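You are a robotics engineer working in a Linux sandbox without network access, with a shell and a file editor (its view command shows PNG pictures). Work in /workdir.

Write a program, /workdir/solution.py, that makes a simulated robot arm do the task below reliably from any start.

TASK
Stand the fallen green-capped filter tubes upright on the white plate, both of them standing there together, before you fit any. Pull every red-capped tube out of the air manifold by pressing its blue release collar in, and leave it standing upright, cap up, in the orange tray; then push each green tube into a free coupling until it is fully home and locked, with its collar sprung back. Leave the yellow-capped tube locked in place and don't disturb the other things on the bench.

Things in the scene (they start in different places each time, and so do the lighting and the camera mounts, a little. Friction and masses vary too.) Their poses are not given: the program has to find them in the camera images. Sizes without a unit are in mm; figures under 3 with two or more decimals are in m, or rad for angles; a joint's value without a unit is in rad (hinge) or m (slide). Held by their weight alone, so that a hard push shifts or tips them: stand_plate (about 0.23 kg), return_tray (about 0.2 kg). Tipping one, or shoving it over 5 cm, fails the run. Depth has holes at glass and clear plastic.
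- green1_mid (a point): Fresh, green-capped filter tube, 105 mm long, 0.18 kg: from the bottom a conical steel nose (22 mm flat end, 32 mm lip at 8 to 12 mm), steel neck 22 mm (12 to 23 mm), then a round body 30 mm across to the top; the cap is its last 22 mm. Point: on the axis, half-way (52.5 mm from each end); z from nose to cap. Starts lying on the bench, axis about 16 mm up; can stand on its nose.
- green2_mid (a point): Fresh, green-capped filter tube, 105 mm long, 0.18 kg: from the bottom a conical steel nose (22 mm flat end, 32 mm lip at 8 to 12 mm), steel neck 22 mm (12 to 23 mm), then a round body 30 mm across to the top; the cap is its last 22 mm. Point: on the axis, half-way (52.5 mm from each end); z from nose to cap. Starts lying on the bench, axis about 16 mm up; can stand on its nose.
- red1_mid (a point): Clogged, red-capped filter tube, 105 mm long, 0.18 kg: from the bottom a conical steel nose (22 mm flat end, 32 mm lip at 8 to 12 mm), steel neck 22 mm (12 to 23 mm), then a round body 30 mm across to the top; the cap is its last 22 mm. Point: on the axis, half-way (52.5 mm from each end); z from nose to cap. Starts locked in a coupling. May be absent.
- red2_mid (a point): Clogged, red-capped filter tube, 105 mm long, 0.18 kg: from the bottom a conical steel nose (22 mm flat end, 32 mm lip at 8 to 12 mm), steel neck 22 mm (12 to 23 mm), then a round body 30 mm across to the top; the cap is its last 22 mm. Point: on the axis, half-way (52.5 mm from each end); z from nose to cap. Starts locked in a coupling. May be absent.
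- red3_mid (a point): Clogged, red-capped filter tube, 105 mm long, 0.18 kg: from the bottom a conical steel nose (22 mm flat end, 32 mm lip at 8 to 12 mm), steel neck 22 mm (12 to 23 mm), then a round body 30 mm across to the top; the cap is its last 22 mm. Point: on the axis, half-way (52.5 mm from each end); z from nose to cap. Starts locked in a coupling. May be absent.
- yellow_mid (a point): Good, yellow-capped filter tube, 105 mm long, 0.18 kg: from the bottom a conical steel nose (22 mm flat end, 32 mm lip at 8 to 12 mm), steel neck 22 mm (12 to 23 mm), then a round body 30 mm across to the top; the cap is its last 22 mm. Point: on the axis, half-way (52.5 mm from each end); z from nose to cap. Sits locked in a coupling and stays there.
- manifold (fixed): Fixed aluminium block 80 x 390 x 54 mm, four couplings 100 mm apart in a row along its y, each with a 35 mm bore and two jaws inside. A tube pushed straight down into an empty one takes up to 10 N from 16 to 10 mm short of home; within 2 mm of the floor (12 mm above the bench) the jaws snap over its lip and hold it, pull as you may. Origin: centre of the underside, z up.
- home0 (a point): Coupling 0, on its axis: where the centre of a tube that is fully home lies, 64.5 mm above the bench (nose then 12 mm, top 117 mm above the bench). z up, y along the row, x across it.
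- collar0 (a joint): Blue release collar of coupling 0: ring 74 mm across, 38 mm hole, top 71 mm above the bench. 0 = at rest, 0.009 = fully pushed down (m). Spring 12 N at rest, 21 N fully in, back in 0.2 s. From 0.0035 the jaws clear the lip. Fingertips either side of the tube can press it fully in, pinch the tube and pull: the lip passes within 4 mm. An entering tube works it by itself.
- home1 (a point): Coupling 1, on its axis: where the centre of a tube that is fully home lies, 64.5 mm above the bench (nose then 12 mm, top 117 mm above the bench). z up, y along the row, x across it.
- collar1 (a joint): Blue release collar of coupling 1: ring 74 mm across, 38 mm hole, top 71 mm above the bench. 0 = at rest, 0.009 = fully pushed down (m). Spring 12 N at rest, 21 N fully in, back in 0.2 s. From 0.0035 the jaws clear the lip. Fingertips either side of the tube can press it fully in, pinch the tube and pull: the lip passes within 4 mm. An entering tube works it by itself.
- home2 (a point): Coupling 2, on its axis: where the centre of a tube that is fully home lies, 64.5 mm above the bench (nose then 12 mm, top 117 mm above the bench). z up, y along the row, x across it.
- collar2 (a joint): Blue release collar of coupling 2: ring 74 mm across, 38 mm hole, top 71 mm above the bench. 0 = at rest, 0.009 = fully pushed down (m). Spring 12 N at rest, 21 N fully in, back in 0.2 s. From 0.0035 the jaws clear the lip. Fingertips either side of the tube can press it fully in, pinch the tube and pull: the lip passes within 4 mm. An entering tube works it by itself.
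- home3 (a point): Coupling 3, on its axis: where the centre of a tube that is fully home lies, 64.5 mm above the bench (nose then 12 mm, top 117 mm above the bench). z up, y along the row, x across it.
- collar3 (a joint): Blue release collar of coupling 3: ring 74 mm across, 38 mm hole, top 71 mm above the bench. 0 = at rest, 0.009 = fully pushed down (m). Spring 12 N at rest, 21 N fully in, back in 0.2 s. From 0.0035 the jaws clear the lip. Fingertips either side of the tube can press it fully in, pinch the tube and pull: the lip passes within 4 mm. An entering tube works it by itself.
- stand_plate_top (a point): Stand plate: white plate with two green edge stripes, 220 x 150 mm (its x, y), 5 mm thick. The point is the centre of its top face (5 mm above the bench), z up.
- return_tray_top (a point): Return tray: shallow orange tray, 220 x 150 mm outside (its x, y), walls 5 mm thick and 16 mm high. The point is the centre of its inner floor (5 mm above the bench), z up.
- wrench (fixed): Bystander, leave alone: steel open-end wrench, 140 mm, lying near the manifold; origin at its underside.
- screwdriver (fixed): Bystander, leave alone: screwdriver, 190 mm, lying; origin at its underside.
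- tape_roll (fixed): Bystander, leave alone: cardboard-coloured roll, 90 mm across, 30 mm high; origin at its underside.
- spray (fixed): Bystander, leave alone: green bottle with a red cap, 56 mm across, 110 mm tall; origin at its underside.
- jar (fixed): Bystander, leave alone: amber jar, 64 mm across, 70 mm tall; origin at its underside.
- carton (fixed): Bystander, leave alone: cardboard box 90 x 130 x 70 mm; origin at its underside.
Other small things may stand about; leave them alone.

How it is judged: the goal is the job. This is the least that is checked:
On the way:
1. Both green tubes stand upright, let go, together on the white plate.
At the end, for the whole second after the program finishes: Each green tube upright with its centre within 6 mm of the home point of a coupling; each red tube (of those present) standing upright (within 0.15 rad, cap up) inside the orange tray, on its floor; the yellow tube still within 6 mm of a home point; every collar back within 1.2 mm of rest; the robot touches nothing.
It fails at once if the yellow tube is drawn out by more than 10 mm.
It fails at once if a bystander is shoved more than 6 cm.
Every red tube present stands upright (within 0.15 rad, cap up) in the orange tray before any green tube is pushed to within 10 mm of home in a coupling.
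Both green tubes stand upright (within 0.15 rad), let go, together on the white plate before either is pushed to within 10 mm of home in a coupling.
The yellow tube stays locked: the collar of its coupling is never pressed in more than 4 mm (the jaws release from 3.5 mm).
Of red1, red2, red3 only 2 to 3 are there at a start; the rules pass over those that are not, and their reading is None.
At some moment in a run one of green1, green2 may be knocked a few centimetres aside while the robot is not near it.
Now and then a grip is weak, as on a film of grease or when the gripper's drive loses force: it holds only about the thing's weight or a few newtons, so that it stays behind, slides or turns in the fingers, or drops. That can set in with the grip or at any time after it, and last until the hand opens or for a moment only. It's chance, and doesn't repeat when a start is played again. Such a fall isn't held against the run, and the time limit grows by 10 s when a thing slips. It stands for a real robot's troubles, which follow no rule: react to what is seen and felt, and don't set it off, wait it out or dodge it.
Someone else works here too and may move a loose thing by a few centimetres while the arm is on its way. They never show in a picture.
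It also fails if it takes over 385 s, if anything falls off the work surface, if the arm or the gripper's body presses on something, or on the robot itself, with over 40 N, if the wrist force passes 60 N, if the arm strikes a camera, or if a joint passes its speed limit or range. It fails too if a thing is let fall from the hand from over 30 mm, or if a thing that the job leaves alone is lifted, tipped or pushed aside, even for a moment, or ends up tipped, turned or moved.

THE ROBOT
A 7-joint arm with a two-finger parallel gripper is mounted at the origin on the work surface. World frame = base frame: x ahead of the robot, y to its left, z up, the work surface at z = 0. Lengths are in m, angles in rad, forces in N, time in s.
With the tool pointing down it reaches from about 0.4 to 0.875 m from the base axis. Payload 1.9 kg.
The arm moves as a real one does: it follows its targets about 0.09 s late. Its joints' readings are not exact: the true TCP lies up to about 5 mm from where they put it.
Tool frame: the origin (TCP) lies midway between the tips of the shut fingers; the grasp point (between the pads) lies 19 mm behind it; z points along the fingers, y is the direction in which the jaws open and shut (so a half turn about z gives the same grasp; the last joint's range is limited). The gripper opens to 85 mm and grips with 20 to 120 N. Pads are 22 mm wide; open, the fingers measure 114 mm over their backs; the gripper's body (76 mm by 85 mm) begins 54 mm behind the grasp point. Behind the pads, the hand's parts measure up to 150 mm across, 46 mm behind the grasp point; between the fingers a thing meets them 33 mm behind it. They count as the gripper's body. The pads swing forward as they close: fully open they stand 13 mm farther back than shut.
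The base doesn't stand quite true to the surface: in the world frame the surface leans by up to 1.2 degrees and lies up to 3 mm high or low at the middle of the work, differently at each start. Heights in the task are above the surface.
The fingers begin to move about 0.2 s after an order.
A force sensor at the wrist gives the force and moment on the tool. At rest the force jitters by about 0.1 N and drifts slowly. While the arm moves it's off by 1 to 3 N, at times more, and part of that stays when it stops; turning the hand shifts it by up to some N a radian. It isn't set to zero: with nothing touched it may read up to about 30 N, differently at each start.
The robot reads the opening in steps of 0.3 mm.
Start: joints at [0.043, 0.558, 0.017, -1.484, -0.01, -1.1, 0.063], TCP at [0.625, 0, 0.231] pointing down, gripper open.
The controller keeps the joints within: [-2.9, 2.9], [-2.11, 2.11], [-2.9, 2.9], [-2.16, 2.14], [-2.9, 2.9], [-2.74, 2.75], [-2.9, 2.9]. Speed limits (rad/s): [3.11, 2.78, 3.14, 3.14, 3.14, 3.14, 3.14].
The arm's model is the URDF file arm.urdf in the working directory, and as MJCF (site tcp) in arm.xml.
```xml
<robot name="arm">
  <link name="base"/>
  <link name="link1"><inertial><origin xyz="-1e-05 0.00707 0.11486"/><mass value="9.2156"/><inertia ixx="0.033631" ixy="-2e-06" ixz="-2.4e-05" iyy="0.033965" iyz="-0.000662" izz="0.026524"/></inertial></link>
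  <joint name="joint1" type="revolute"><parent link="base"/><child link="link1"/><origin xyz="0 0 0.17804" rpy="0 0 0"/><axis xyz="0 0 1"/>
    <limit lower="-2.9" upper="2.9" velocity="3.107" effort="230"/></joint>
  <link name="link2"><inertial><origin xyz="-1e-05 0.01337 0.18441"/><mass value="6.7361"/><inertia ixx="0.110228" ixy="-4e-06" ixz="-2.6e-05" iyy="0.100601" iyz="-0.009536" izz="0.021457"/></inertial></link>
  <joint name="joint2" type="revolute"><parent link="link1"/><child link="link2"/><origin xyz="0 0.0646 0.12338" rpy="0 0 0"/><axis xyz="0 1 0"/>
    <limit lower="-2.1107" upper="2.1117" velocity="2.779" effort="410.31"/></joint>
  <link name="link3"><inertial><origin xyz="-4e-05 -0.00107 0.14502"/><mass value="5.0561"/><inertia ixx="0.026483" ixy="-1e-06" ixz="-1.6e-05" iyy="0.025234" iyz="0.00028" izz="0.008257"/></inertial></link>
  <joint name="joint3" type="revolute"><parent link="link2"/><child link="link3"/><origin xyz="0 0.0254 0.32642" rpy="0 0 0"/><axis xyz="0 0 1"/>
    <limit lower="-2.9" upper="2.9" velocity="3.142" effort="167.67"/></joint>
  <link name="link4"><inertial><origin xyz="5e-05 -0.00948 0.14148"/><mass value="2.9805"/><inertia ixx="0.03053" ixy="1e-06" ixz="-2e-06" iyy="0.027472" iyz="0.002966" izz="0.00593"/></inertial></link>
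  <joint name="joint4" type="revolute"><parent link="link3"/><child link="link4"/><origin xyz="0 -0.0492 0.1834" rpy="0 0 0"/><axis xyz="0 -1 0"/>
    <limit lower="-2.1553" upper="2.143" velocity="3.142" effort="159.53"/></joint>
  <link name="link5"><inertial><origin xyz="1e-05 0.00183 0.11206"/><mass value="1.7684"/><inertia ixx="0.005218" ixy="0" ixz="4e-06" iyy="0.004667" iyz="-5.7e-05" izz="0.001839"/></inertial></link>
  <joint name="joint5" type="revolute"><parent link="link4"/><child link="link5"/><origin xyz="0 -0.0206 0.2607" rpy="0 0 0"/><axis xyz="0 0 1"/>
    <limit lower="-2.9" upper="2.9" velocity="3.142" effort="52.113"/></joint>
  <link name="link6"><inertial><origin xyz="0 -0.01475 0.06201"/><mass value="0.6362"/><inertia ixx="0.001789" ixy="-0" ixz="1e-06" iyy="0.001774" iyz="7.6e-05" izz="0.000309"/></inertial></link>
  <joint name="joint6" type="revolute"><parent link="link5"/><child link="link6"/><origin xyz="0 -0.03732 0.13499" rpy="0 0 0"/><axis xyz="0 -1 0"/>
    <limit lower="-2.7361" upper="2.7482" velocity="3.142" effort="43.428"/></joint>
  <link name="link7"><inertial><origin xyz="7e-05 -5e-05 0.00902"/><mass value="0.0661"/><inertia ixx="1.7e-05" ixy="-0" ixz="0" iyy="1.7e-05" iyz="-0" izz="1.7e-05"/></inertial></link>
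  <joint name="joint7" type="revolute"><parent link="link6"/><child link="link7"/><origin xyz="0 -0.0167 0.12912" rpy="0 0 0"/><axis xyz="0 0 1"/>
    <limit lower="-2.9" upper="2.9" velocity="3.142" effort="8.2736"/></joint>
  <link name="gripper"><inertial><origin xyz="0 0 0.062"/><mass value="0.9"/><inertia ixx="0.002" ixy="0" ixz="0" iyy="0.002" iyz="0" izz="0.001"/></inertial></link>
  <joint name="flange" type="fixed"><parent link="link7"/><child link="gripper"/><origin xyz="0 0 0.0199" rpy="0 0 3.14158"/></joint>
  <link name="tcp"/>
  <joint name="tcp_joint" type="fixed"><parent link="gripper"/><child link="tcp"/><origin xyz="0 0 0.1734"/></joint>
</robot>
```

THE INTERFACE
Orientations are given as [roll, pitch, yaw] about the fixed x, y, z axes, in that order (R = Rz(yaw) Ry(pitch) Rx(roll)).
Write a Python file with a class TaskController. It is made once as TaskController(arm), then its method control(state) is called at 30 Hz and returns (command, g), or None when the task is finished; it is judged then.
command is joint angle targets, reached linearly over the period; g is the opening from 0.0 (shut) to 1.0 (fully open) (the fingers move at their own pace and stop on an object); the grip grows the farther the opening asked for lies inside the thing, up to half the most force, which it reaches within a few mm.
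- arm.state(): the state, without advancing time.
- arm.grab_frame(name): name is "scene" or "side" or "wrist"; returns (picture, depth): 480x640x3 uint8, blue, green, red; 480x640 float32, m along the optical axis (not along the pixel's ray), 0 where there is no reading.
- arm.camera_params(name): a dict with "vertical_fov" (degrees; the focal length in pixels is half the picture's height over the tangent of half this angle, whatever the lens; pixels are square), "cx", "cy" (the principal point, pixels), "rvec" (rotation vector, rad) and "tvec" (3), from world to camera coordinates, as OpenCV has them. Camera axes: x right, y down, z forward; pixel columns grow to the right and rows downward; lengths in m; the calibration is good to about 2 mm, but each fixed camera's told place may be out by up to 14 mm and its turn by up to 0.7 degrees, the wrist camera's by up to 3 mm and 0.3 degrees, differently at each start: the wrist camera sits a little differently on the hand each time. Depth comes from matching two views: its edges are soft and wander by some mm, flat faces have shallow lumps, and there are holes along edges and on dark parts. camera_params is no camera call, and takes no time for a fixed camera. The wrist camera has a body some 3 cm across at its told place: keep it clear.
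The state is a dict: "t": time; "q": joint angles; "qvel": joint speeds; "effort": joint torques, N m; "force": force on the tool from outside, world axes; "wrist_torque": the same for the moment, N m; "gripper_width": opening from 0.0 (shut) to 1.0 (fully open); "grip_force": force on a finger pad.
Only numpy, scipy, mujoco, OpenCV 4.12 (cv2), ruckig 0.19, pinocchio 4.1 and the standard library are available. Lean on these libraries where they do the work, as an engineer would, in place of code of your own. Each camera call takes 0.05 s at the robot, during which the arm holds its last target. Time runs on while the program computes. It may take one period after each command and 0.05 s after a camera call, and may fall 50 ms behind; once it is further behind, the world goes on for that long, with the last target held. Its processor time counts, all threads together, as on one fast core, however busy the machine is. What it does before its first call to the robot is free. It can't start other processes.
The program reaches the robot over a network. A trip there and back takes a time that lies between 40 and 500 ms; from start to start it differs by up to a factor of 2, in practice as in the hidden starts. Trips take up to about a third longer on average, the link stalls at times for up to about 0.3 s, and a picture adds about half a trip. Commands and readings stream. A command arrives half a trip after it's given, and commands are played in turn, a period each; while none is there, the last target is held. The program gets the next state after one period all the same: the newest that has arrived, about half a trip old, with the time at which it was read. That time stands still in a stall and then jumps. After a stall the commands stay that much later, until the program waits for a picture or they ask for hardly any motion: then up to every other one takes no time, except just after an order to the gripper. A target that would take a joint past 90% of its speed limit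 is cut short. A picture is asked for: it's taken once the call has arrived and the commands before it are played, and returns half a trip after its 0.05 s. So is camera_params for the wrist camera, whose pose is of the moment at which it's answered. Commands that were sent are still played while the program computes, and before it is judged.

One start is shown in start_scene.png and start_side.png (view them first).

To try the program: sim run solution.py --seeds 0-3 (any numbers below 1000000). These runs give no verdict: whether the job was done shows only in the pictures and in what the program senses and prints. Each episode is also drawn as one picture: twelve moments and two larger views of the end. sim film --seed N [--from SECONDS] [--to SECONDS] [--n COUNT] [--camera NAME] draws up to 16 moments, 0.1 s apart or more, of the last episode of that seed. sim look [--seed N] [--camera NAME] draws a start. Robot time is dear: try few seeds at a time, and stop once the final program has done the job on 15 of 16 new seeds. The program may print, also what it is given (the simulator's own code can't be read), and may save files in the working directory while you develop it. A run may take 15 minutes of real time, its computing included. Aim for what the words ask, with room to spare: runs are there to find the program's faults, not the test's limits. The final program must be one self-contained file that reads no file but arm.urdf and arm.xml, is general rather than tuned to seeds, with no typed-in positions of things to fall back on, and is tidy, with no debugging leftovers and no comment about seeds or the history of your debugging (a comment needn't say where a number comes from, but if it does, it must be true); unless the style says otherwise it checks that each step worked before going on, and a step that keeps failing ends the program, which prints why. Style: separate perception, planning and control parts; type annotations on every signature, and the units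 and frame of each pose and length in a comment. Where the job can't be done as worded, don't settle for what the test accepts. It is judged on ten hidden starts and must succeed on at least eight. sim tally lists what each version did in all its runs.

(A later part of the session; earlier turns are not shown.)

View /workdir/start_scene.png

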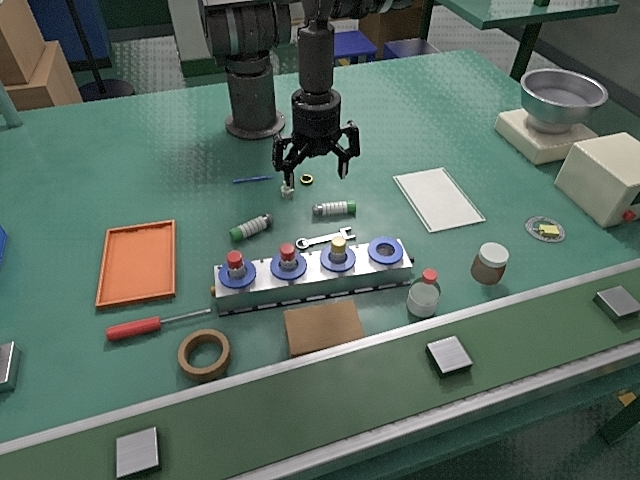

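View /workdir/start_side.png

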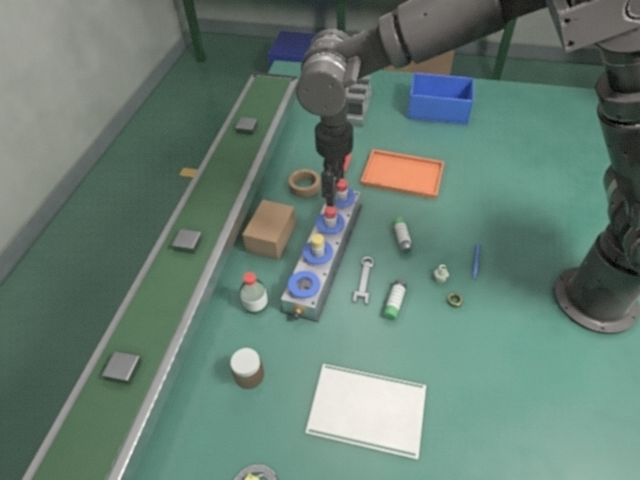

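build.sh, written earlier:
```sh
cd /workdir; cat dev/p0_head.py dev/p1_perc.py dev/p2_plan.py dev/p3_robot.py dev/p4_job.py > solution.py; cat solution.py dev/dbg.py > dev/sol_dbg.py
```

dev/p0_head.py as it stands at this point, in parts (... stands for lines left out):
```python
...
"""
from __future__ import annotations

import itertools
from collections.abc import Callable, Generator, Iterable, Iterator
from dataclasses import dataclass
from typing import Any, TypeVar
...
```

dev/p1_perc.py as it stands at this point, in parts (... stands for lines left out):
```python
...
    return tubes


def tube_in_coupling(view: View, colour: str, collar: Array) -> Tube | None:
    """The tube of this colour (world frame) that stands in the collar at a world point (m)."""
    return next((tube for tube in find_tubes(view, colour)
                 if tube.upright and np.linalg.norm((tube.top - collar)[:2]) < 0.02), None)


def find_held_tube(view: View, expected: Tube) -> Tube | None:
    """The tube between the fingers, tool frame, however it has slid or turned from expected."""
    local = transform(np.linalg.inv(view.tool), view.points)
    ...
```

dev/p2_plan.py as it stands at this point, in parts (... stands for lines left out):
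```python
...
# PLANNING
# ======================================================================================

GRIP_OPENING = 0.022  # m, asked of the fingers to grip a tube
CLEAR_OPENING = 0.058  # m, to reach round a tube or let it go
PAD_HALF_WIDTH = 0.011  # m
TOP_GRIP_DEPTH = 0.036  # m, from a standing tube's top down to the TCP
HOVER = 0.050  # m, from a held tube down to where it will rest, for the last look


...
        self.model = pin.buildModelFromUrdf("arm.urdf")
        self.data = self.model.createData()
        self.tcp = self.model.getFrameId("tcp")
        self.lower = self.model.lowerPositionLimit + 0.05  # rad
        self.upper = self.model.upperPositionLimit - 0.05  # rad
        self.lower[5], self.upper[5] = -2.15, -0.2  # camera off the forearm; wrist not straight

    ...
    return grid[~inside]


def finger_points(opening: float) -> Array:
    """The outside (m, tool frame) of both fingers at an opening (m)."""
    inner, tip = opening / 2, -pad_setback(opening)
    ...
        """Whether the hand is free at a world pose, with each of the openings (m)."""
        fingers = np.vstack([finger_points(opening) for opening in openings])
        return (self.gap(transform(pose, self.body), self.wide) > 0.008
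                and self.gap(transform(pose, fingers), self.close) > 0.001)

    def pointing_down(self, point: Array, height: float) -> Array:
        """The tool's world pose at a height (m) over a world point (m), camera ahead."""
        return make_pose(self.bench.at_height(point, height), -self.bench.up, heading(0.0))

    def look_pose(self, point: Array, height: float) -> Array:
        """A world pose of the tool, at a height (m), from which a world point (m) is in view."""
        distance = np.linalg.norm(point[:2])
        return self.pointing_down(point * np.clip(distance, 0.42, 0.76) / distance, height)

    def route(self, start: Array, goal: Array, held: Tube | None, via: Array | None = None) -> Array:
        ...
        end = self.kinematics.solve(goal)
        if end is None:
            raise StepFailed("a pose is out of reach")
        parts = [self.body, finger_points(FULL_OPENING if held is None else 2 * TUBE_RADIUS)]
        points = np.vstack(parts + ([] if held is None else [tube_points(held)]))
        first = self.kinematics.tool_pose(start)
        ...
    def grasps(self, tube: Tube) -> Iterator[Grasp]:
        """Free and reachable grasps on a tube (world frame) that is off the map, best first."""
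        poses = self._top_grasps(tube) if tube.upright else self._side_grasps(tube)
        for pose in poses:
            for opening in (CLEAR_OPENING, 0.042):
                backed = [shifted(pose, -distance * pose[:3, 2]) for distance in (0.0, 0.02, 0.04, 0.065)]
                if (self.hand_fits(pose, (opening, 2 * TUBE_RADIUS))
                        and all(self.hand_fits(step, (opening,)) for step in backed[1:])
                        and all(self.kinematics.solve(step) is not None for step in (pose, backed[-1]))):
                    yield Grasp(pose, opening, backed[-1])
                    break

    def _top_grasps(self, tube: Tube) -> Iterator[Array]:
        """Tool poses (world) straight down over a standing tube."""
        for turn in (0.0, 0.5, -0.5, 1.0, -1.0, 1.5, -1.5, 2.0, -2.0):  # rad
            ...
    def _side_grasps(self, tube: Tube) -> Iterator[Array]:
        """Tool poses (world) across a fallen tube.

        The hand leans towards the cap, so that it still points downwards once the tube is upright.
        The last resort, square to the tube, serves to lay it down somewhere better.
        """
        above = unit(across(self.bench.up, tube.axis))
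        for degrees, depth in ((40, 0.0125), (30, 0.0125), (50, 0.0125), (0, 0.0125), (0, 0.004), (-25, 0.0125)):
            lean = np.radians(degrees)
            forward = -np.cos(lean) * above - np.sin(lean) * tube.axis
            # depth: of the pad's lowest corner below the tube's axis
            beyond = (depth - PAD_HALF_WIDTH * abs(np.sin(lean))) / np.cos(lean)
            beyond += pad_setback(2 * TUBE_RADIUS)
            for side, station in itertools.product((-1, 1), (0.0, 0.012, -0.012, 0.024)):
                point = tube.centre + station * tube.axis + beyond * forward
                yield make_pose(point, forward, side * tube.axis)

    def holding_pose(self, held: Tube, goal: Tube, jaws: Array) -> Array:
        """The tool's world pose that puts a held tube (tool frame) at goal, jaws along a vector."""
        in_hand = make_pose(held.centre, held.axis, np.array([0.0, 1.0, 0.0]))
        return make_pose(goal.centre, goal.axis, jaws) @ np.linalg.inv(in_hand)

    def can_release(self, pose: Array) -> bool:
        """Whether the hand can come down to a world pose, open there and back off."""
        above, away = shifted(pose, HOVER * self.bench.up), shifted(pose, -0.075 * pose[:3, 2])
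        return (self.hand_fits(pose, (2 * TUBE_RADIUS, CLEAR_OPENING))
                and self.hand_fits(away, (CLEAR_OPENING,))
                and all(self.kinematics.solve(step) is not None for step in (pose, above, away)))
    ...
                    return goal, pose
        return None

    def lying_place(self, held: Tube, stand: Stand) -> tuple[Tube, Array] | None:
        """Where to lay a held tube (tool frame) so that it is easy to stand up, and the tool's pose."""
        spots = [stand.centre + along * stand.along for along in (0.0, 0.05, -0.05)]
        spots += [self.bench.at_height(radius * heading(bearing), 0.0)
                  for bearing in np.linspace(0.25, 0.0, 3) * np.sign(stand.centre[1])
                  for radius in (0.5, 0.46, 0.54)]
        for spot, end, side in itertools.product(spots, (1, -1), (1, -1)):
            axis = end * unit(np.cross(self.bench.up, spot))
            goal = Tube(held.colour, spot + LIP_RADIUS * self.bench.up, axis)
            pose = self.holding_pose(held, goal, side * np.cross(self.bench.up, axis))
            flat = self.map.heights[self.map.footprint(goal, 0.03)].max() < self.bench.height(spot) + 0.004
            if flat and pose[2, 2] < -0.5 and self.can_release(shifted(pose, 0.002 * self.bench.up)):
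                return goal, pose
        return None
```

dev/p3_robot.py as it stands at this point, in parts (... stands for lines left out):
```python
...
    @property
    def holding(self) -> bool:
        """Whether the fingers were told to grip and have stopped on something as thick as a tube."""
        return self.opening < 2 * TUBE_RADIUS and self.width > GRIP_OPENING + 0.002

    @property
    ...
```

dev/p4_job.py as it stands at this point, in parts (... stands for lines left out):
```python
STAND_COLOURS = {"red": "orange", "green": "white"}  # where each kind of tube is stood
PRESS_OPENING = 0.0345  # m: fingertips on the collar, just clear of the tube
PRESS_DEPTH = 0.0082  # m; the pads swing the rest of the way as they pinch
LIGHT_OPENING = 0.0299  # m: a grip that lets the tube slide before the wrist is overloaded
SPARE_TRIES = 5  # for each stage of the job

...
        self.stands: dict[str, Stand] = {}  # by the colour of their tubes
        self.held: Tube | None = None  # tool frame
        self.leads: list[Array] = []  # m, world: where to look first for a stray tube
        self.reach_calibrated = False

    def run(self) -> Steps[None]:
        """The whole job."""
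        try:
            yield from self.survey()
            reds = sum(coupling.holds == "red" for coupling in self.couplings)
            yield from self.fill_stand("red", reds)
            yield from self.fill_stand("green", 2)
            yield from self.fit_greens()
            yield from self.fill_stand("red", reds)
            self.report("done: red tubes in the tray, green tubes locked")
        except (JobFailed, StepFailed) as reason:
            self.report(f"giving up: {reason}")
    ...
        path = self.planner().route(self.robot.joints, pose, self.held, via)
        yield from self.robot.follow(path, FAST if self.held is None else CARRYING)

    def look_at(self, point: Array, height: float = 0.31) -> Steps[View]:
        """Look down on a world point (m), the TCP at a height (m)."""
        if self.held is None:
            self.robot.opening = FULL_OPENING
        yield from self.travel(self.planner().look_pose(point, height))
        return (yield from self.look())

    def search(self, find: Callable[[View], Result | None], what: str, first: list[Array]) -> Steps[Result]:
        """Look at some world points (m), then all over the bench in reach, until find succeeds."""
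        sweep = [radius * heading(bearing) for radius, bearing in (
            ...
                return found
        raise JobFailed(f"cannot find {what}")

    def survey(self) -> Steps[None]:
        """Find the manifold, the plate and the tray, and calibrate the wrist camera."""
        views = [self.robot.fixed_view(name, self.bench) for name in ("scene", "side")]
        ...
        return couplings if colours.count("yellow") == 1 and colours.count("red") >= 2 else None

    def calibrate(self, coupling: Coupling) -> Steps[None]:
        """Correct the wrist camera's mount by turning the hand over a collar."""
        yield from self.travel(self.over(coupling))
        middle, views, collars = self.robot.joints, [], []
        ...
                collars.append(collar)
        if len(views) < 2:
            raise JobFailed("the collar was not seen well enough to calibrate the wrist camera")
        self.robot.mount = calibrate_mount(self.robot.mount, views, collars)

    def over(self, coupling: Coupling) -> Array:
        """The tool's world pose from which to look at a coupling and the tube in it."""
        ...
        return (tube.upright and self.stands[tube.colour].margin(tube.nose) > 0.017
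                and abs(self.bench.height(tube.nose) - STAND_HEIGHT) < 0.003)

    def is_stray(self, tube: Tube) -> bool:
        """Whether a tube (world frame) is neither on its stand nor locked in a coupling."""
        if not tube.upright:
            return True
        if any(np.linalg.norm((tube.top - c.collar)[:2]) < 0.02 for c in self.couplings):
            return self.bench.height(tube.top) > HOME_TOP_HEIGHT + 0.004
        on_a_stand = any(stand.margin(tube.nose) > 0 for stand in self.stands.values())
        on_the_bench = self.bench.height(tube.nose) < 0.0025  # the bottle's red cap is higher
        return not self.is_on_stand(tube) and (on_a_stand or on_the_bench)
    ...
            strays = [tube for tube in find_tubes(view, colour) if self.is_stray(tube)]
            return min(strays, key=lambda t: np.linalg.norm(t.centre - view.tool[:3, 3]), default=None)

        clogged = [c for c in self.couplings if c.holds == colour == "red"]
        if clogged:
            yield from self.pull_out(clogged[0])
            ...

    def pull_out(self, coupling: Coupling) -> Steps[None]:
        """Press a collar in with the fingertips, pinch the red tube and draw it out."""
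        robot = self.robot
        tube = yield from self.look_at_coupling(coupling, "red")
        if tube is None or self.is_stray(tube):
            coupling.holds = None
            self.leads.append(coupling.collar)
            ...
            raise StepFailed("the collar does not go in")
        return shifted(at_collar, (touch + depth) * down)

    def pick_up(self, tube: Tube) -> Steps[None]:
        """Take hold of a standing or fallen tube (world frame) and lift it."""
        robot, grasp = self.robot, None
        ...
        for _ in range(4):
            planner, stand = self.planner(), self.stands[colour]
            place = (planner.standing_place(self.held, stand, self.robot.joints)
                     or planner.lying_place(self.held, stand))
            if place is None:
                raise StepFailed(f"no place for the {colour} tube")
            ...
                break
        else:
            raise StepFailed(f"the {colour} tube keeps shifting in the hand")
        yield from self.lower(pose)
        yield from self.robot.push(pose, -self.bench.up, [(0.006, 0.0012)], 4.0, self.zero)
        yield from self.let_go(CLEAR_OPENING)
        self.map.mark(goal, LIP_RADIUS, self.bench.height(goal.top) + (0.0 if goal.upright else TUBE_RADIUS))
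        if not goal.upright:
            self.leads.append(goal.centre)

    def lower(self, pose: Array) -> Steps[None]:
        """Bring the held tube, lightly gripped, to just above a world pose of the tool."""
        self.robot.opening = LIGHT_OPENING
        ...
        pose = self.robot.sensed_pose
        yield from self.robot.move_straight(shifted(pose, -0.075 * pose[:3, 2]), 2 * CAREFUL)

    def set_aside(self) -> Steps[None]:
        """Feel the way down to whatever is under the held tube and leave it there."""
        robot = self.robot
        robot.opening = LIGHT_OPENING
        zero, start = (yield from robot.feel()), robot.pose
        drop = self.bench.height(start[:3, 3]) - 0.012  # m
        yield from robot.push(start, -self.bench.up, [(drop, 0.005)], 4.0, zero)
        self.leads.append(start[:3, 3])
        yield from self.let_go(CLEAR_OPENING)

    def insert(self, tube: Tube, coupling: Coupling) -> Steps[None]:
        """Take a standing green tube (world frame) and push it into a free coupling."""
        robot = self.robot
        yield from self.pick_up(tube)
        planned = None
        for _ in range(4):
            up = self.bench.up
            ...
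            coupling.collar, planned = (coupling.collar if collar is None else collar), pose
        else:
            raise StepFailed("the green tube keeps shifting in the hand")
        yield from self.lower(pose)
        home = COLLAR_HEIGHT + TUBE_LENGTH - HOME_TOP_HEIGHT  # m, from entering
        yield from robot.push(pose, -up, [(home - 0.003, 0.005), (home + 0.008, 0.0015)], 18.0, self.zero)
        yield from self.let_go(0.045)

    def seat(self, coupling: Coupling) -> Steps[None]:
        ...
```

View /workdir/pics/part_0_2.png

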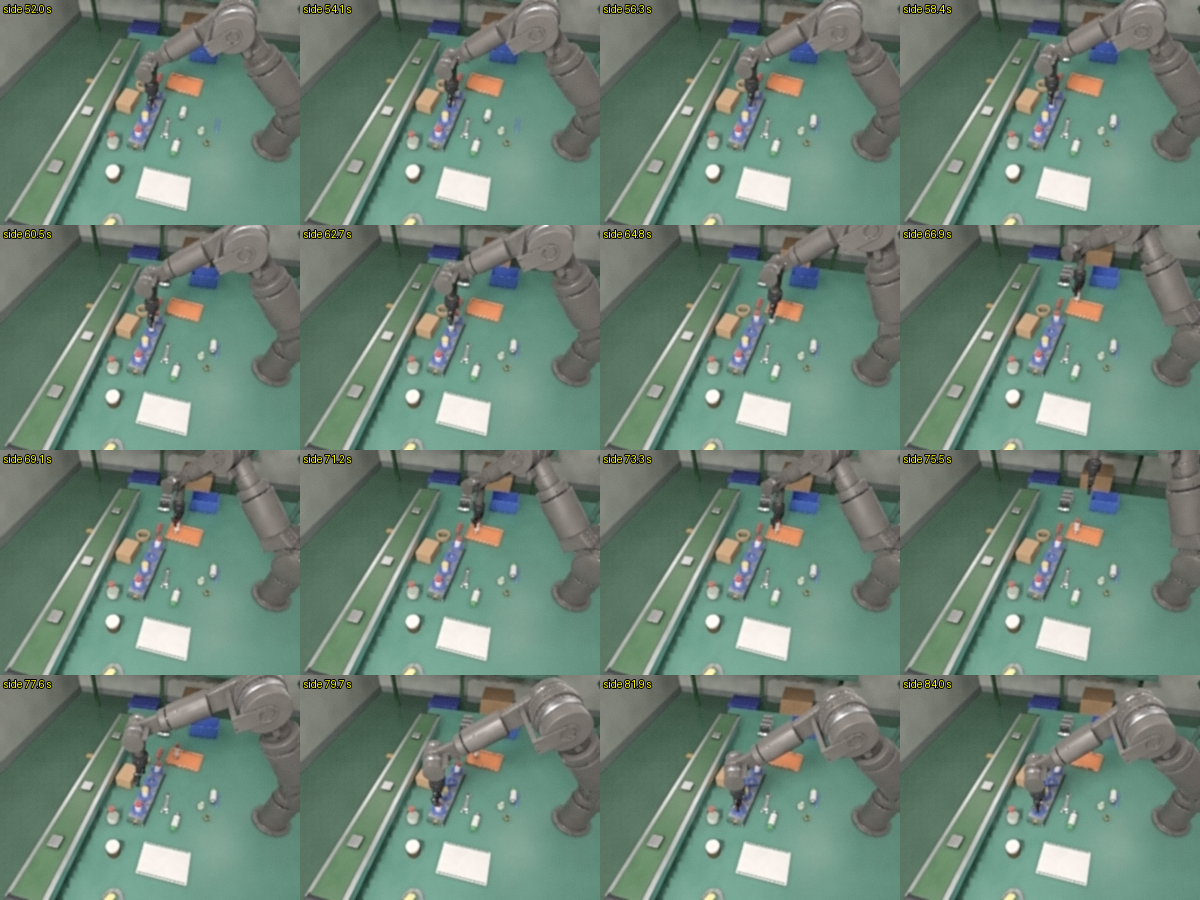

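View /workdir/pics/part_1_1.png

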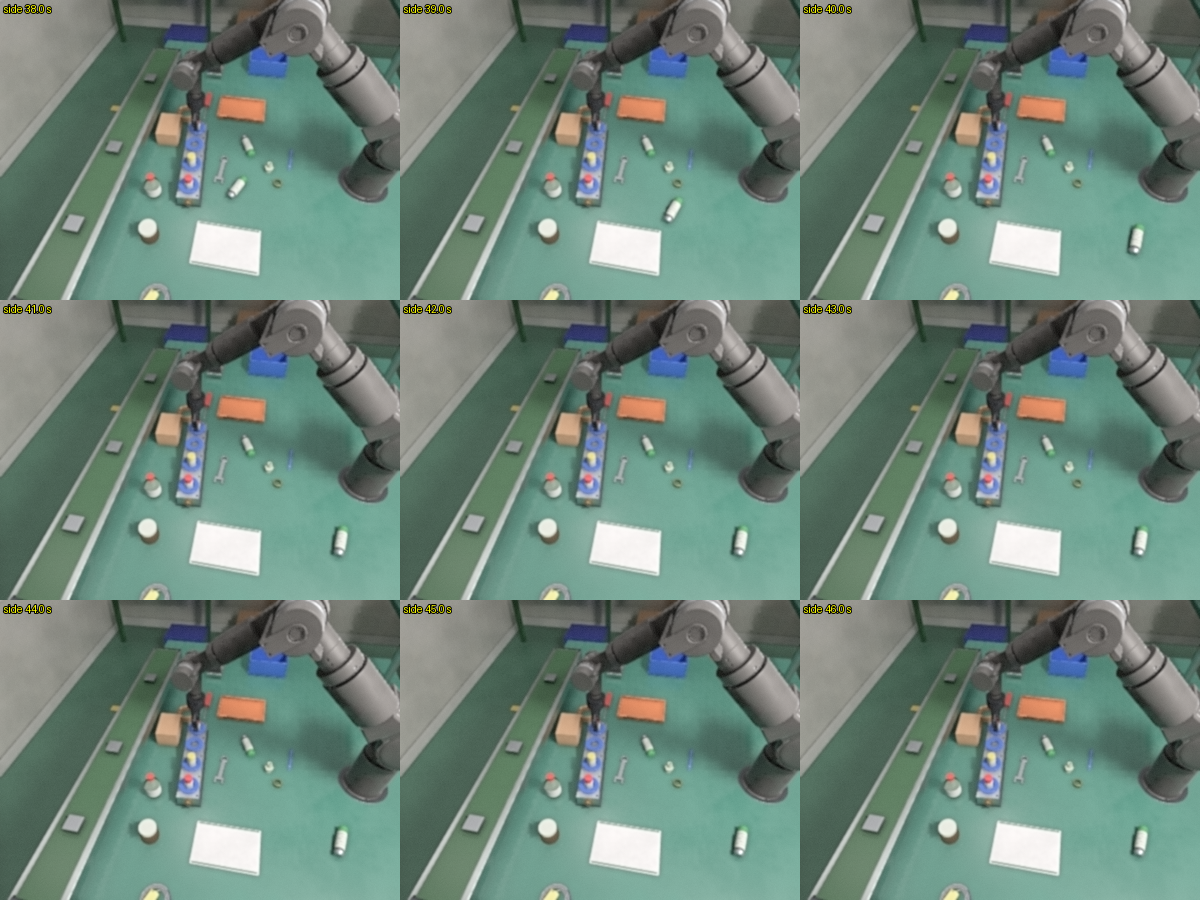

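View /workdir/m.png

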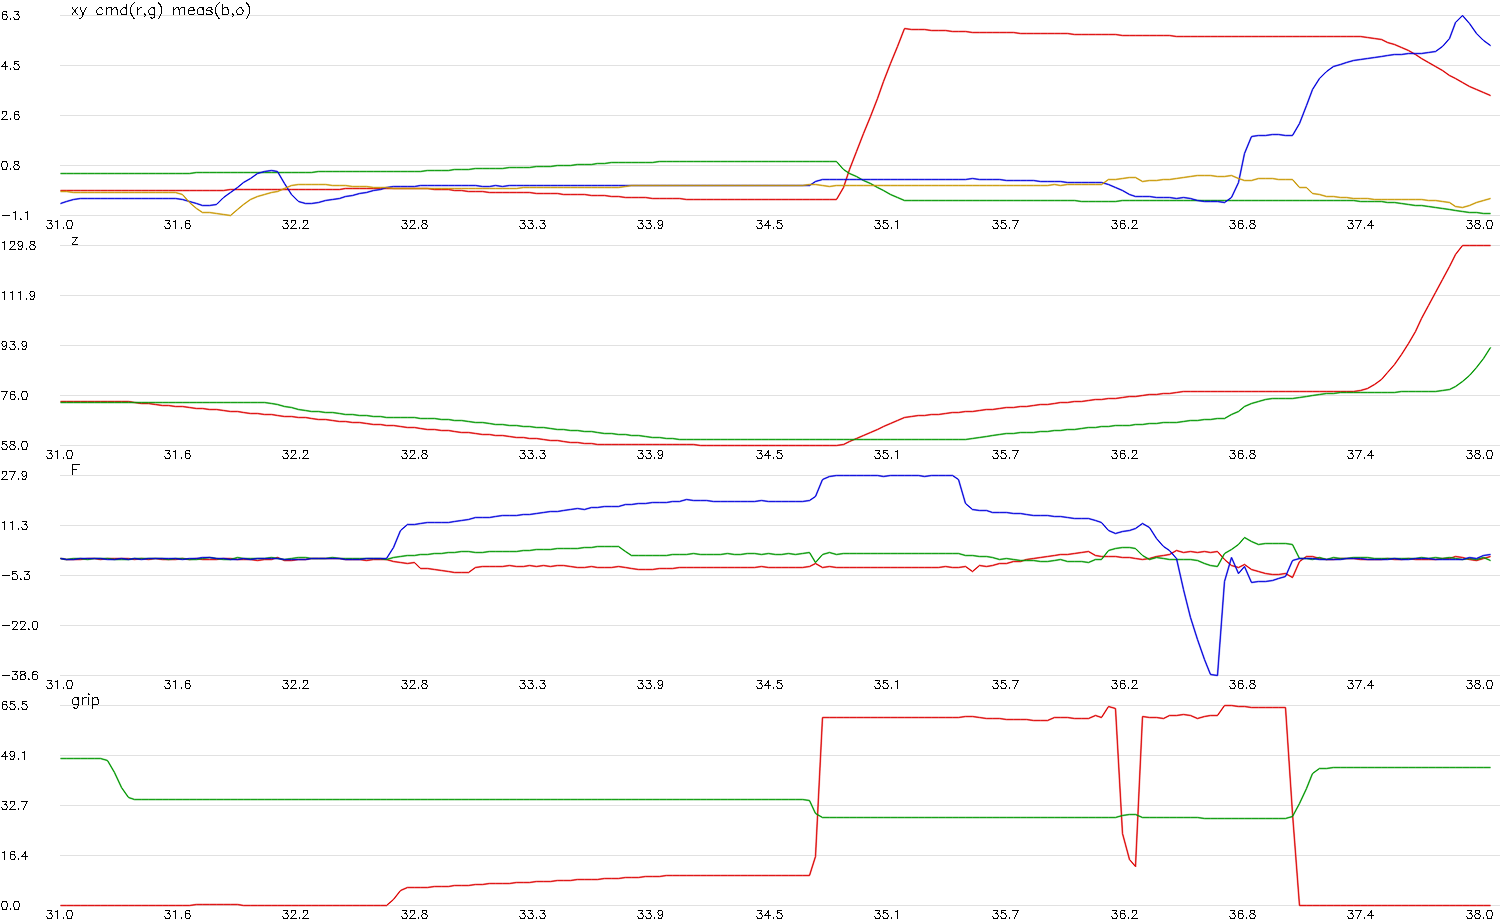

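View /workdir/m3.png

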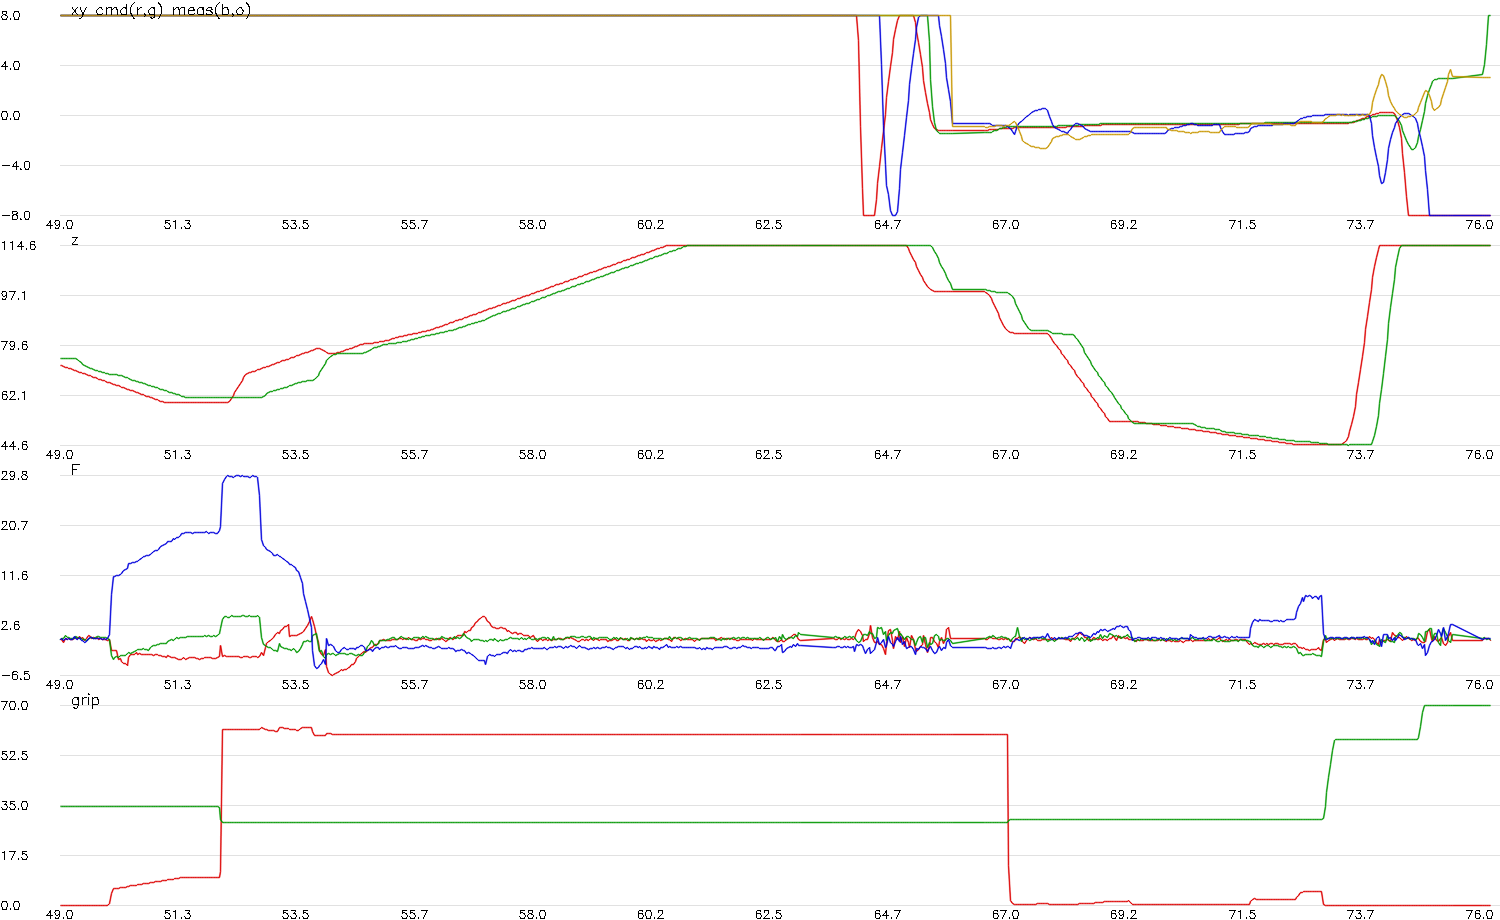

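```bash
cd /workdir; cat > dev/ed.py <<'E'
def sub(f,a,b):
    f='/workdir/dev/'+f;s=open(f).read();assert s.count(a)==1,(f,s.count(a),a);open(f,'w').write(s.replace(a,b))
def between(f,a,b,new):
    f='/workdir/dev/'+f;s=open(f).read();i=s.index(a);j=s.index(b,i);open(f,'w').write(s[:i]+new+s[j:])
E
python3 - <<'E'
import sys;sys.path.insert(0,'dev')
from ed import *
sub('p0_head.py','import itertools\n','import functools\nimport itertools\n')
sub('p1_perc.py','def tube_in_coupling(','''def spot_fallen_caps(view: View, colour: str) -> list[Array]:
    """World points (m) where a fixed camera seems to show the cap of a fallen tube."""
    low = view.valid & (view.heights > 0.008) & (view.heights < 0.095)
    white = view.points[low & view.mask("white")]
    spots = []
    for cap in blobs(low & view.mask(colour), 25):
        middle = np.median(view.points[cap], axis=0)
        has_body = np.sum(np.linalg.norm(white - middle, axis=1) < 0.05) > cap.sum() / 2
        if has_body and 0.00015 < view.area(cap) < 0.0014 and np.linalg.norm(middle[:2]) < 0.9:
            spots.append(middle)
    return spots


def tube_in_coupling(''')
sub('p2_plan.py','def finger_points(','@functools.cache\ndef finger_points(')
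sub('p2_plan.py','lowerPositionLimit + 0.05','lowerPositionLimit + 0.025')
sub('p2_plan.py','upperPositionLimit - 0.05','upperPositionLimit - 0.025')
sub('p2_plan.py','self.close) > 0.001)','self.close) > 0.0018)')
sub('p2_plan.py','np.clip(distance, 0.42, 0.76)','np.clip(distance, 0.34, 0.76)')
between('p2_plan.py','        for pose in poses:\n            for opening','    def _top_grasps','''        for pose in poses:
            backed = [shifted(pose, -distance * pose[:3, 2]) for distance in (0.02, 0.04, 0.065)]
            opening = next((opening for opening in (CLEAR_OPENING, 0.042)
                            if self.hand_fits(pose, (opening, (opening + GRIP_WIDTH) / 2, GRIP_WIDTH))
                            and all(self.hand_fits(step, (opening,)) for step in backed)), None)
            steps = (pose, backed[-1], shifted(pose, HOVER * self.bench.up))
            if opening is not None and all(self.kinematics.solve(step) is not None for step in steps):
                yield Grasp(pose, opening, backed[-1])

''')
between('p2_plan.py','        The hand leans towards the cap','    def holding_pose','''        The hand leans towards the cap, so that it still points downwards once the tube is upright.
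        Where things are in the way or the base is too near, it may grip less deeply, roll about the
        tube, or lean the other way; the tube may then have to be laid down somewhere better.
        """
        # How far (m) the pad's corner reaches past the tube's axis, and the roll (degrees).
        reaches = [(0.0125, 0), (0.008, 0), (0.008, 8), (0.008, -8), (0.0045, 0), (0.0045, 14), (0.0045, -14)]
        # The lean (degrees), and the places (m, from the middle) that keep the tube off the palm.
        anywhere = (0.0, 0.012, -0.012, 0.024)
        leans = [(40, anywhere), (30, anywhere), (50, (0.014, 0.026)), (62, (0.016, 0.028)),
                 (0, anywhere), (-25, anywhere), (-42, (0.0, -0.012)), (-60, (-0.016,))]
        for (depth, roll), (degrees, stations) in itertools.product(reaches, leans):
            above = pin.exp3(np.radians(roll) * tube.axis) @ unit(across(self.bench.up, tube.axis))
            lean = np.radians(degrees)
            forward = -np.cos(lean) * above - np.sin(lean) * tube.axis
            beyond = (depth - PAD_HALF_WIDTH * abs(np.sin(lean))) / np.cos(lean) + pad_setback(GRIP_WIDTH)
            if beyond > -0.008:
                for side, station in itertools.product((-1, 1), stations):
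                    point = tube.centre + station * tube.axis + beyond * forward
                    yield make_pose(point, forward, side * tube.axis)

''')
between('p2_plan.py','    def lying_place(','        for spot, end, side','''    def lying_place(self, held: Tube) -> tuple[Tube, Array] | None:
        """Where to lay a held tube (tool frame) so that it is easy to stand up, and the tool's pose."""
        spots = [self.bench.at_height(radius * heading(bearing), 0.0)
                 for bearing in (0.0, 0.25, -0.25, 1.05, -1.05) for radius in (0.5, 0.46, 0.54)]
''')
sub('p2_plan.py','.max() < self.bench.height(spot) + 0.004','.max() < 0.004')
sub('p2_plan.py','pose[2, 2] < -0.5','pose[2, 2] < -0.35')
s=open('dev/p2_plan.py').read().replace('else 2 * TUBE_RADIUS','else GRIP_WIDTH').replace('(2 * TUBE_RADIUS, CLEAR','(GRIP_WIDTH, CLEAR').replace('GRIP_OPENING = 0.022','GRIP_WIDTH = 2 * TUBE_RADIUS  # m, between the pads with a tube in them\nGRIP_OPENING = 0.022');open('dev/p2_plan.py','w').write(s)
sub('p3_robot.py','self.opening < 2 * TUBE_RADIUS','self.opening < GRIP_WIDTH')
J='p4_job.py'
sub(J,'LIGHT_OPENING = 0.0299','LIGHT_OPENING = 0.0286')
sub(J,'        self.reach_calibrated = False\n','')
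sub(J,'''            yield from self.fill_stand("red", reds)
            yield from self.fill_stand("green", 2)
''','''            yield from self.fill_stand("green", 2)
            yield from self.fill_stand("red", reds)
''')
between(J,'    def search(','    def survey','''    def search(self, find: Callable[[View], Result | None], what: str, first: Iterable[Array]) -> Steps[Result]:
        """Look at some world points (m), then all over the bench in reach, until find succeeds."""
        sweep = [radius * heading(bearing) for radius, bearing in (
            (0.5, 0.0), (0.36, 0.0), (0.36, 1.2), (0.58, 1.2), (0.55, 0.7), (0.76, 0.5), (0.76, 0.0),
            (0.76, -0.5), (0.55, -0.7), (0.58, -1.2), (0.36, -1.2))]  # m, rad
        for point in itertools.chain(first, sweep):
            found = find((yield from self.look_at(point)))
            if found is not None:
                return found
        raise JobFailed(f"cannot find {what}")

    def stray_leads(self, colour: str) -> Iterator[Array]:
        """World points (m) where a stray tube may be: by the fixed cameras, then as last known."""
        leads, self.leads, tried = self.leads[::-1], [], []
        views = (self.robot.fixed_view(name, self.bench) for name in ("side", "scene"))
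        spotted = (spot for view in views for spot in spot_fallen_caps(view, colour))
        for point in itertools.chain(spotted, leads):
            if all(np.linalg.norm((point - other)[:2]) > 0.05 for other in tried):
                tried.append(point)
                yield point

''')
sub(J,'''    def look_at(self, point: Array, height: float = 0.31) -> Steps[View]:
        """Look down on a world point (m), the TCP at a height (m)."""''','''    def look_at(self, point: Array) -> Steps[View]:
        """Look down on a world point (m) and what is round it."""''')
sub(J,'look_pose(point, height))','look_pose(point))')
sub('p2_plan.py','''    def look_pose(self, point: Array, height: float) -> Array:
        """A world pose of the tool, at a height (m), from which a world point (m) is in view."""''','''    def look_pose(self, point: Array) -> Array:
        """A world pose of the tool from which a world point (m) and its surroundings are in view."""''')
sub('p2_plan.py','/ distance, height)','/ distance, LOOK_HEIGHT)')
sub('p2_plan.py','HOVER = 0.050','LOOK_HEIGHT = 0.33  # m, of the TCP: the whole plate or tray is in the wrist picture\nHOVER = 0.050')
sub(J,'''by turning the hand over a collar."""''','''by turning the hand over a collar and touching it."""''')
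sub(J,'''        self.robot.mount = calibrate_mount(self.robot.mount, views, collars)
''','''        told, self.robot.mount = self.robot.mount, calibrate_mount(self.robot.mount, views, collars)
        move = views[-1].tool @ self.robot.mount @ np.linalg.inv(views[-1].tool @ told)
        coupling.collar = transform(move, collars[-1])
        at_collar, touch, _ = yield from self.touch_collar(coupling)
        self.robot.mount[2, 3] += touch - pad_setback(PRESS_OPENING)
        self.robot.opening = CLEAR_OPENING
        yield from self.robot.move_straight(shifted(at_collar, 0.004 * self.bench.up), CAREFUL)
        yield from self.robot.wait(0.2)
        yield from self.robot.move_straight(self.over(coupling), CARRYING)
''')
sub(J,'''        if any(np.linalg.norm((tube.top - c.collar)[:2]) < 0.02 for c in self.couplings):
            return self.bench.height(tube.top) > HOME_TOP_HEIGHT + 0.004
''','''        if (coupling := self.coupling_of(tube)) is not None:
            return coupling.holds is None
''')
sub(J,'''is neither on its stand nor locked in a coupling."""''','''is neither on its stand nor known to be in a coupling."""''')
sub(J,'''    def is_stray(''','''    def coupling_of(self, tube: Tube) -> Coupling | None:
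        """The coupling that a tube (world frame) stands in."""
        return next((c for c in self.couplings if stands_in(tube, c.collar)), None)

    def is_stray(''')
between('p1_perc.py','def tube_in_coupling(','def find_held_tube','''def stands_in(tube: Tube, collar: Array) -> bool:
    """Whether a tube (world frame) stands in the collar at a world point (m)."""
    return tube.upright and bool(np.linalg.norm((tube.top - collar)[:2]) < 0.02)


def tube_in_coupling(view: View, colour: str, collar: Array) -> Tube | None:
    """The tube of this colour (world frame) that stands in the collar at a world point (m)."""
    return next((tube for tube in find_tubes(view, colour) if stands_in(tube, collar)), None)


''')
between(J,'        clogged = [c','    def pick_up(','''        coupling = next((c for c in self.couplings if c.holds == colour == "red"), None)
        if coupling is None:
            tube = yield from self.search(find, f"a {colour} tube", self.stray_leads(colour))
            coupling = self.coupling_of(tube)
            if coupling is None:
                yield from self.pick_up(tube)
                yield from self.put_down()
                return
        yield from self.pull_out(coupling, colour)
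        yield from self.put_down(self.beside(coupling, self.robot.pose))

    # ---- Steps

    def pull_out(self, coupling: Coupling, colour: str) -> Steps[None]:
        """Draw a tube out of a coupling, with the collar pressed in if the tube is locked."""
        robot = self.robot
        tube = yield from self.look_at_coupling(coupling, colour)
        if tube is None:
            coupling.holds = None
            self.leads.append(coupling.collar)
            raise StepFailed(f"the {colour} tube is no longer in its coupling")
        up = self.bench.up
        proud = self.bench.height(tube.top) - HOME_TOP_HEIGHT  # m
        locked = proud < 0.005
        try:
            if locked:
                start, zero = yield from self.press_collar(coupling)
            else:
                start = self.planner().pointing_down(coupling.collar, HOME_TOP_HEIGHT + proud - TOP_GRIP_DEPTH)
                robot.opening = CLEAR_OPENING
                yield from robot.move_straight(start, CAREFUL)
                zero = yield from robot.feel()
            yield from robot.move_fingers(GRIP_OPENING)
            robot.opening = LIGHT_OPENING
            yield from robot.wait(0.2)
            clear = 0.055 - proud  # m, until the lip is through the collar
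            if (yield from robot.push(start, up, [(0.009, 0.002), (clear, 0.004)], 14.0, zero, locked)) is not None:
                raise StepFailed(f"the {colour} tube does not come free")
            robot.opening = GRIP_OPENING
            yield from robot.move_straight(shifted(start, (clear + 0.03) * up), CAREFUL)
            if not robot.holding:
                raise StepFailed(f"the {colour} tube stayed behind")
        except StepFailed:
            yield from self.let_go()
            raise
        coupling.holds = None
        self.map.mark(tube, COLLAR_RADIUS, COLLAR_HEIGHT)
        self.held = tube.seen_from(start)
        yield from self.look()

    def touch_collar(self, coupling: Coupling) -> Steps[tuple[Array, float, Array]]:
        """Bring the fingertips down either side of a tube until they meet its collar.

        Returns the tool's world pose at the collar as seen, how much lower (m) the collar was
        felt, and the force reading (N, world) with nothing touched.
        """
        robot, up = self.robot, self.bench.up
        at_collar = make_pose(coupling.collar, -up, heading(0.0))
        robot.opening = 0.05
        yield from robot.move_straight(shifted(at_collar, 0.006 * up), 1.5 * CAREFUL)
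        robot.opening = PRESS_OPENING
        zero = yield from robot.feel()
        touch = yield from robot.push(at_collar, -up, [(0.008, 0.003)], 6.0, zero)
        if touch is None:
            raise StepFailed("the collar was not felt")
        return at_collar, touch, zero

    def press_collar(self, coupling: Coupling) -> Steps[tuple[Array, Array]]:
        """Press a collar in; returns the tool's world pose then, and the free force reading (N)."""
        at_collar, touch, zero = yield from self.touch_collar(coupling)
        robot, down = self.robot, at_collar[:3, 2]
        aim = touch + PRESS_DEPTH + 0.0015  # m; the arm yields to the spring
        for _ in range(4):
            yield from robot.push(at_collar, down, [(aim, 0.003)], 24.0, zero)
            depth = (robot.sensed_pose[:3, 3] - at_collar[:3, 3]) @ down - touch
            if depth > PRESS_DEPTH - 0.0003 or (zero - robot.state["force"]) @ down > 24.0:
                break
            aim += PRESS_DEPTH - depth
        if depth < 0.006:
            raise StepFailed("the collar does not go in")
        return shifted(at_collar, (touch + depth) * down), zero

''')
sub(J,'planner.lying_place(self.held, stand)','planner.lying_place(self.held)')
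sub(J,'''        yield from self.lower(pose)
        yield from self.robot.push(pose, -self.bench.up, [(0.006, 0.0012)], 4.0, self.zero)
        yield from self.let_go(CLEAR_OPENING)''','''        yield from self.lower(pose, [(0.006, 0.0015)], 4.5)
        yield from self.let_go()''')
between(J,'    def lower(','    def set_aside','''    def lower(self, pose: Array, legs: list[tuple[float, float]], limit: float) -> Steps[None]:
        """Lower the held tube, lightly gripped, to a world pose of the tool and feel on from there.

        legs (m) and limit (N) are as for Robot.push.
        """
        robot, up = self.robot, self.bench.up
        robot.opening = LIGHT_OPENING
        yield from robot.move_straight(shifted(pose, 0.03 * up), CAREFUL)
        zero = yield from robot.feel()
        yield from robot.push(pose, -up, [(-0.004, 0.008), *legs], limit, zero)

    def let_go(self) -> Steps[None]:
        """Open the fingers and back off along them."""
        yield from self.robot.move_fingers(CLEAR_OPENING)
        self.held = None
        pose = self.robot.pose
        yield from self.robot.move_straight(shifted(pose, -0.075 * pose[:3, 2]), 1.5 * CAREFUL)

''')
sub(J,'self.let_go(CLEAR_OPENING)','self.let_go()')
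sub(J,'''        yield from self.lower(pose)
        home = COLLAR_HEIGHT + TUBE_LENGTH - HOME_TOP_HEIGHT  # m, from entering
        yield from robot.push(pose, -up, [(home - 0.003, 0.005), (home + 0.008, 0.0015)], 18.0, self.zero)
        yield from self.let_go(0.045)''','''        home = COLLAR_HEIGHT + TUBE_LENGTH - HOME_TOP_HEIGHT  # m, from entering
        yield from self.lower(pose, [(home - 0.003, 0.005), (home + 0.008, 0.0015)], 18.0)
        yield from self.let_go()''')
sub(J,'''        robot = self.robot
        yield from self.pick_up(tube)
''','''        yield from self.pick_up(tube)
''')
E
sh dev/build.sh; python3 -c "
from dev.tools import *
import time
d=glob.glob('data/r224219256*')[0];hm=HeightMap()
for f in views(d,134,169):
    v=load(f);hm.update(v,Tube(**v.r['held']) if v.r['held'] else None)
t=find_tubes(v,'green')[0];K=Kinematics();P=Planner(K,hm.without(t,v.bench),v.bench,np.array([.075,.013,-.143]))
t0=time.time();g=next(P.grasps(t),None);print(time.time()-t0,g,t.seen_from(g.pose))
for f in views(d):
    v=load(f)
    if v.r['held']:print(f[-9:],v.r['held'],'->',find_held_tube(v,Tube(**v.r['held'])))
"; time sim run dev/sol_dbg.py --seeds 2-3
```

```text
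0.03459596633911133 Grasp(pose=array([[ 0.0757,  0.991 , -0.1108,  0.2993],
       [ 0.7472,  0.0172,  0.6644, -0.0896],
       [ 0.6603, -0.1331, -0.7391,  0.0084],
       [ 0.    ,  0.    ,  0.    ,  1.    ]]), opening=0.058, before=array([[ 0.0757,  0.991 , -0.1108,  0.3065],
       [ 0.7472,  0.0172,  0.6644, -0.1328],
       [ 0.6603, -0.1331, -0.7391,  0.0564],
       [ 0.    ,  0.    ,  0.    ,  1.    ]])) Tube(colour='green', centre=array([ 0.    , -0.    , -0.0017]), axis=array([-0.766 , -0.    , -0.6428]))
063.5.pkl {'colour': 'red', 'centre': array([-0.0001,  0.    , -0.0026]), 'axis': array([ 0., -0., -1.])} -> Tube(colour='red', centre=array([-0.0003, -0.    , -0.0048]), axis=array([-0.0054,  0.0174, -0.9998]))
066.3.pkl {'colour': 'red', 'centre': array([-0.0003, -0.    , -0.0048]), 'axis': array([-0.0054,  0.0174, -0.9998])} -> Tube(colour='red', centre=array([-0.0002,  0.0002, -0.0042]), axis=array([-0.0082,  0.0118, -0.9999]))
097.3.pkl {'colour': 'red', 'centre': array([-0.0004, -0.0002, -0.0032]), 'axis': array([-0.,  0., -1.])} -> Tube(colour='red', centre=array([-0.0005, -0.    , -0.0054]), axis=array([-0.0098,  0.0167, -0.9998]))
101.0.pkl {'colour': 'red', 'centre': array([-0.0005, -0.    , -0.0054]), 'axis': array([-0.0098,  0.0167, -0.9998])} -> Tube(colour='red', centre=array([-0.0005,  0.    , -0.0062]), axis=array([-0.0109,  0.0213, -0.9997]))
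118.8.pkl {'colour': 'red', 'centre': array([ 0.    , -0.    ,  0.0165]), 'axis': array([ 0.,  0., -1.])} -> Tube(colour='red', centre=array([0.0057, 0.0003, 0.0125]), axis=array([-0.1515,  0.0039, -0.9884]))
121.1.pkl {'colour': 'red', 'centre': array([0.0057, 0.0003, 0.0125]), 'axis': array([-0.1515,  0.0039, -0.9884])} -> Tube(colour='red', centre=array([0.0057, 0.0001, 0.0131]), axis=array([-0.1478,  0.0097, -0.989 ]))
144.1.pkl {'colour': 'green', 'centre': array([-0.    ,  0.    , -0.0076]), 'axis': array([-0.766 ,  0.    , -0.6428])} -> Tube(colour='green', centre=array([ 0.002 ,  0.0006, -0.0057]), axis=array([-0.7642, -0.0077, -0.6449]))
147.3.pkl {'colour': 'green', 'centre': array([ 0.002 ,  0.0006, -0.0057]), 'axis': array([-0.7642, -0.0077, -0.6449])} -> Tube(colour='green', centre=array([ 0.0019,  0.0004, -0.0059]), axis=array([-0.7659, -0.0087, -0.6428]))
seed 2: ran (223.51 s, 3.67 s of it while the program computed)
  peaks (forces smoothed over 0.04 s; joint_speed as a share of its limit): {'wrist_N': 37.23, 'joint_speed': 0.53}; upsets: ['green1 was moved 19 mm at 22.7 s', 'green2 knocked at 63.9 s']
  printed:
    DIR data/r224722666_9205
      3.3 s  the couplings hold ['red', 'red', 'yellow', 'red']
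     19.4 s  0 of 2 green tubes on their stand
     41.4 s  1 of 2 green tubes on their stand
     64.7 s  1 of 2 green tubes on their stand
     85.9 s  2 of 2 green tubes on their stand
     89.0 s  0 of 3 red tubes on their stand
    116.3 s  1 of 3 red tubes on their stand
    143.7 s  2 of 3 red tubes on their stand
    173.0 s  3 of 3 red tubes on their stand
    176.1 s  2 of 2 green tubes on their stand
    196.6 s  green tube 0.3 mm short of home, collar -0.2 mm in
    198.6 s  1 of 1 green tubes on their stand
    219.9 s  green tube 0.1 mm short of home, collar -0.1 mm in
    222.1 s  3 of 3 red tubes on their stand
    222.1 s  done: red tubes in the tray, green tubes locked
    delay 0.4521966666666666 mount [ 0.0765  0.0134 -0.1435]
seed 3: ran (217.02 s, 4.2 s of it while the program computed)
  peaks (forces smoothed over 0.04 s; joint_speed as a share of its limit): {'wrist_N': 32.12, 'joint_speed': 0.53}; upsets: ['green1 was moved 25 mm at 4.3 s', 'green2 knocked at 39.8 s']
  printed:
    DIR data/r224722675_9206
      3.0 s  the couplings hold ['yellow', 'red', 'red', None]
     18.6 s  0 of 2 green tubes on their stand
     40.9 s  0 of 2 green tubes on their stand
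     63.4 s  1 of 2 green tubes on their stand
     83.7 s  1 of 2 green tubes on their stand
     97.6 s  the stand has moved
    112.6 s  2 of 2 green tubes on their stand
    115.8 s  0 of 2 red tubes on their stand
    141.8 s  1 of 2 red tubes on their stand
    168.2 s  2 of 2 red tubes on their stand
    171.3 s  2 of 2 green tubes on their stand
    190.9 s  green tube 0.3 mm short of home, collar -0.2 mm in
    193.0 s  1 of 1 green tubes on their stand
    213.2 s  green tube 0.3 mm short of home, collar -0.1 mm in
    215.6 s  2 of 2 red tubes on their stand
    215.6 s  done: red tubes in the tray, green tubes locked
    delay 0.41393999999999914 mount [ 0.074  0.013 -0.142]
seed 2 drawn, picture: /workdir/pics/film_5_2.png
seed 3 drawn, picture: /workdir/pics/film_5_3.png
2 run

real	3m17.927s
user	0m0.021s
sys	0m0.004s
```

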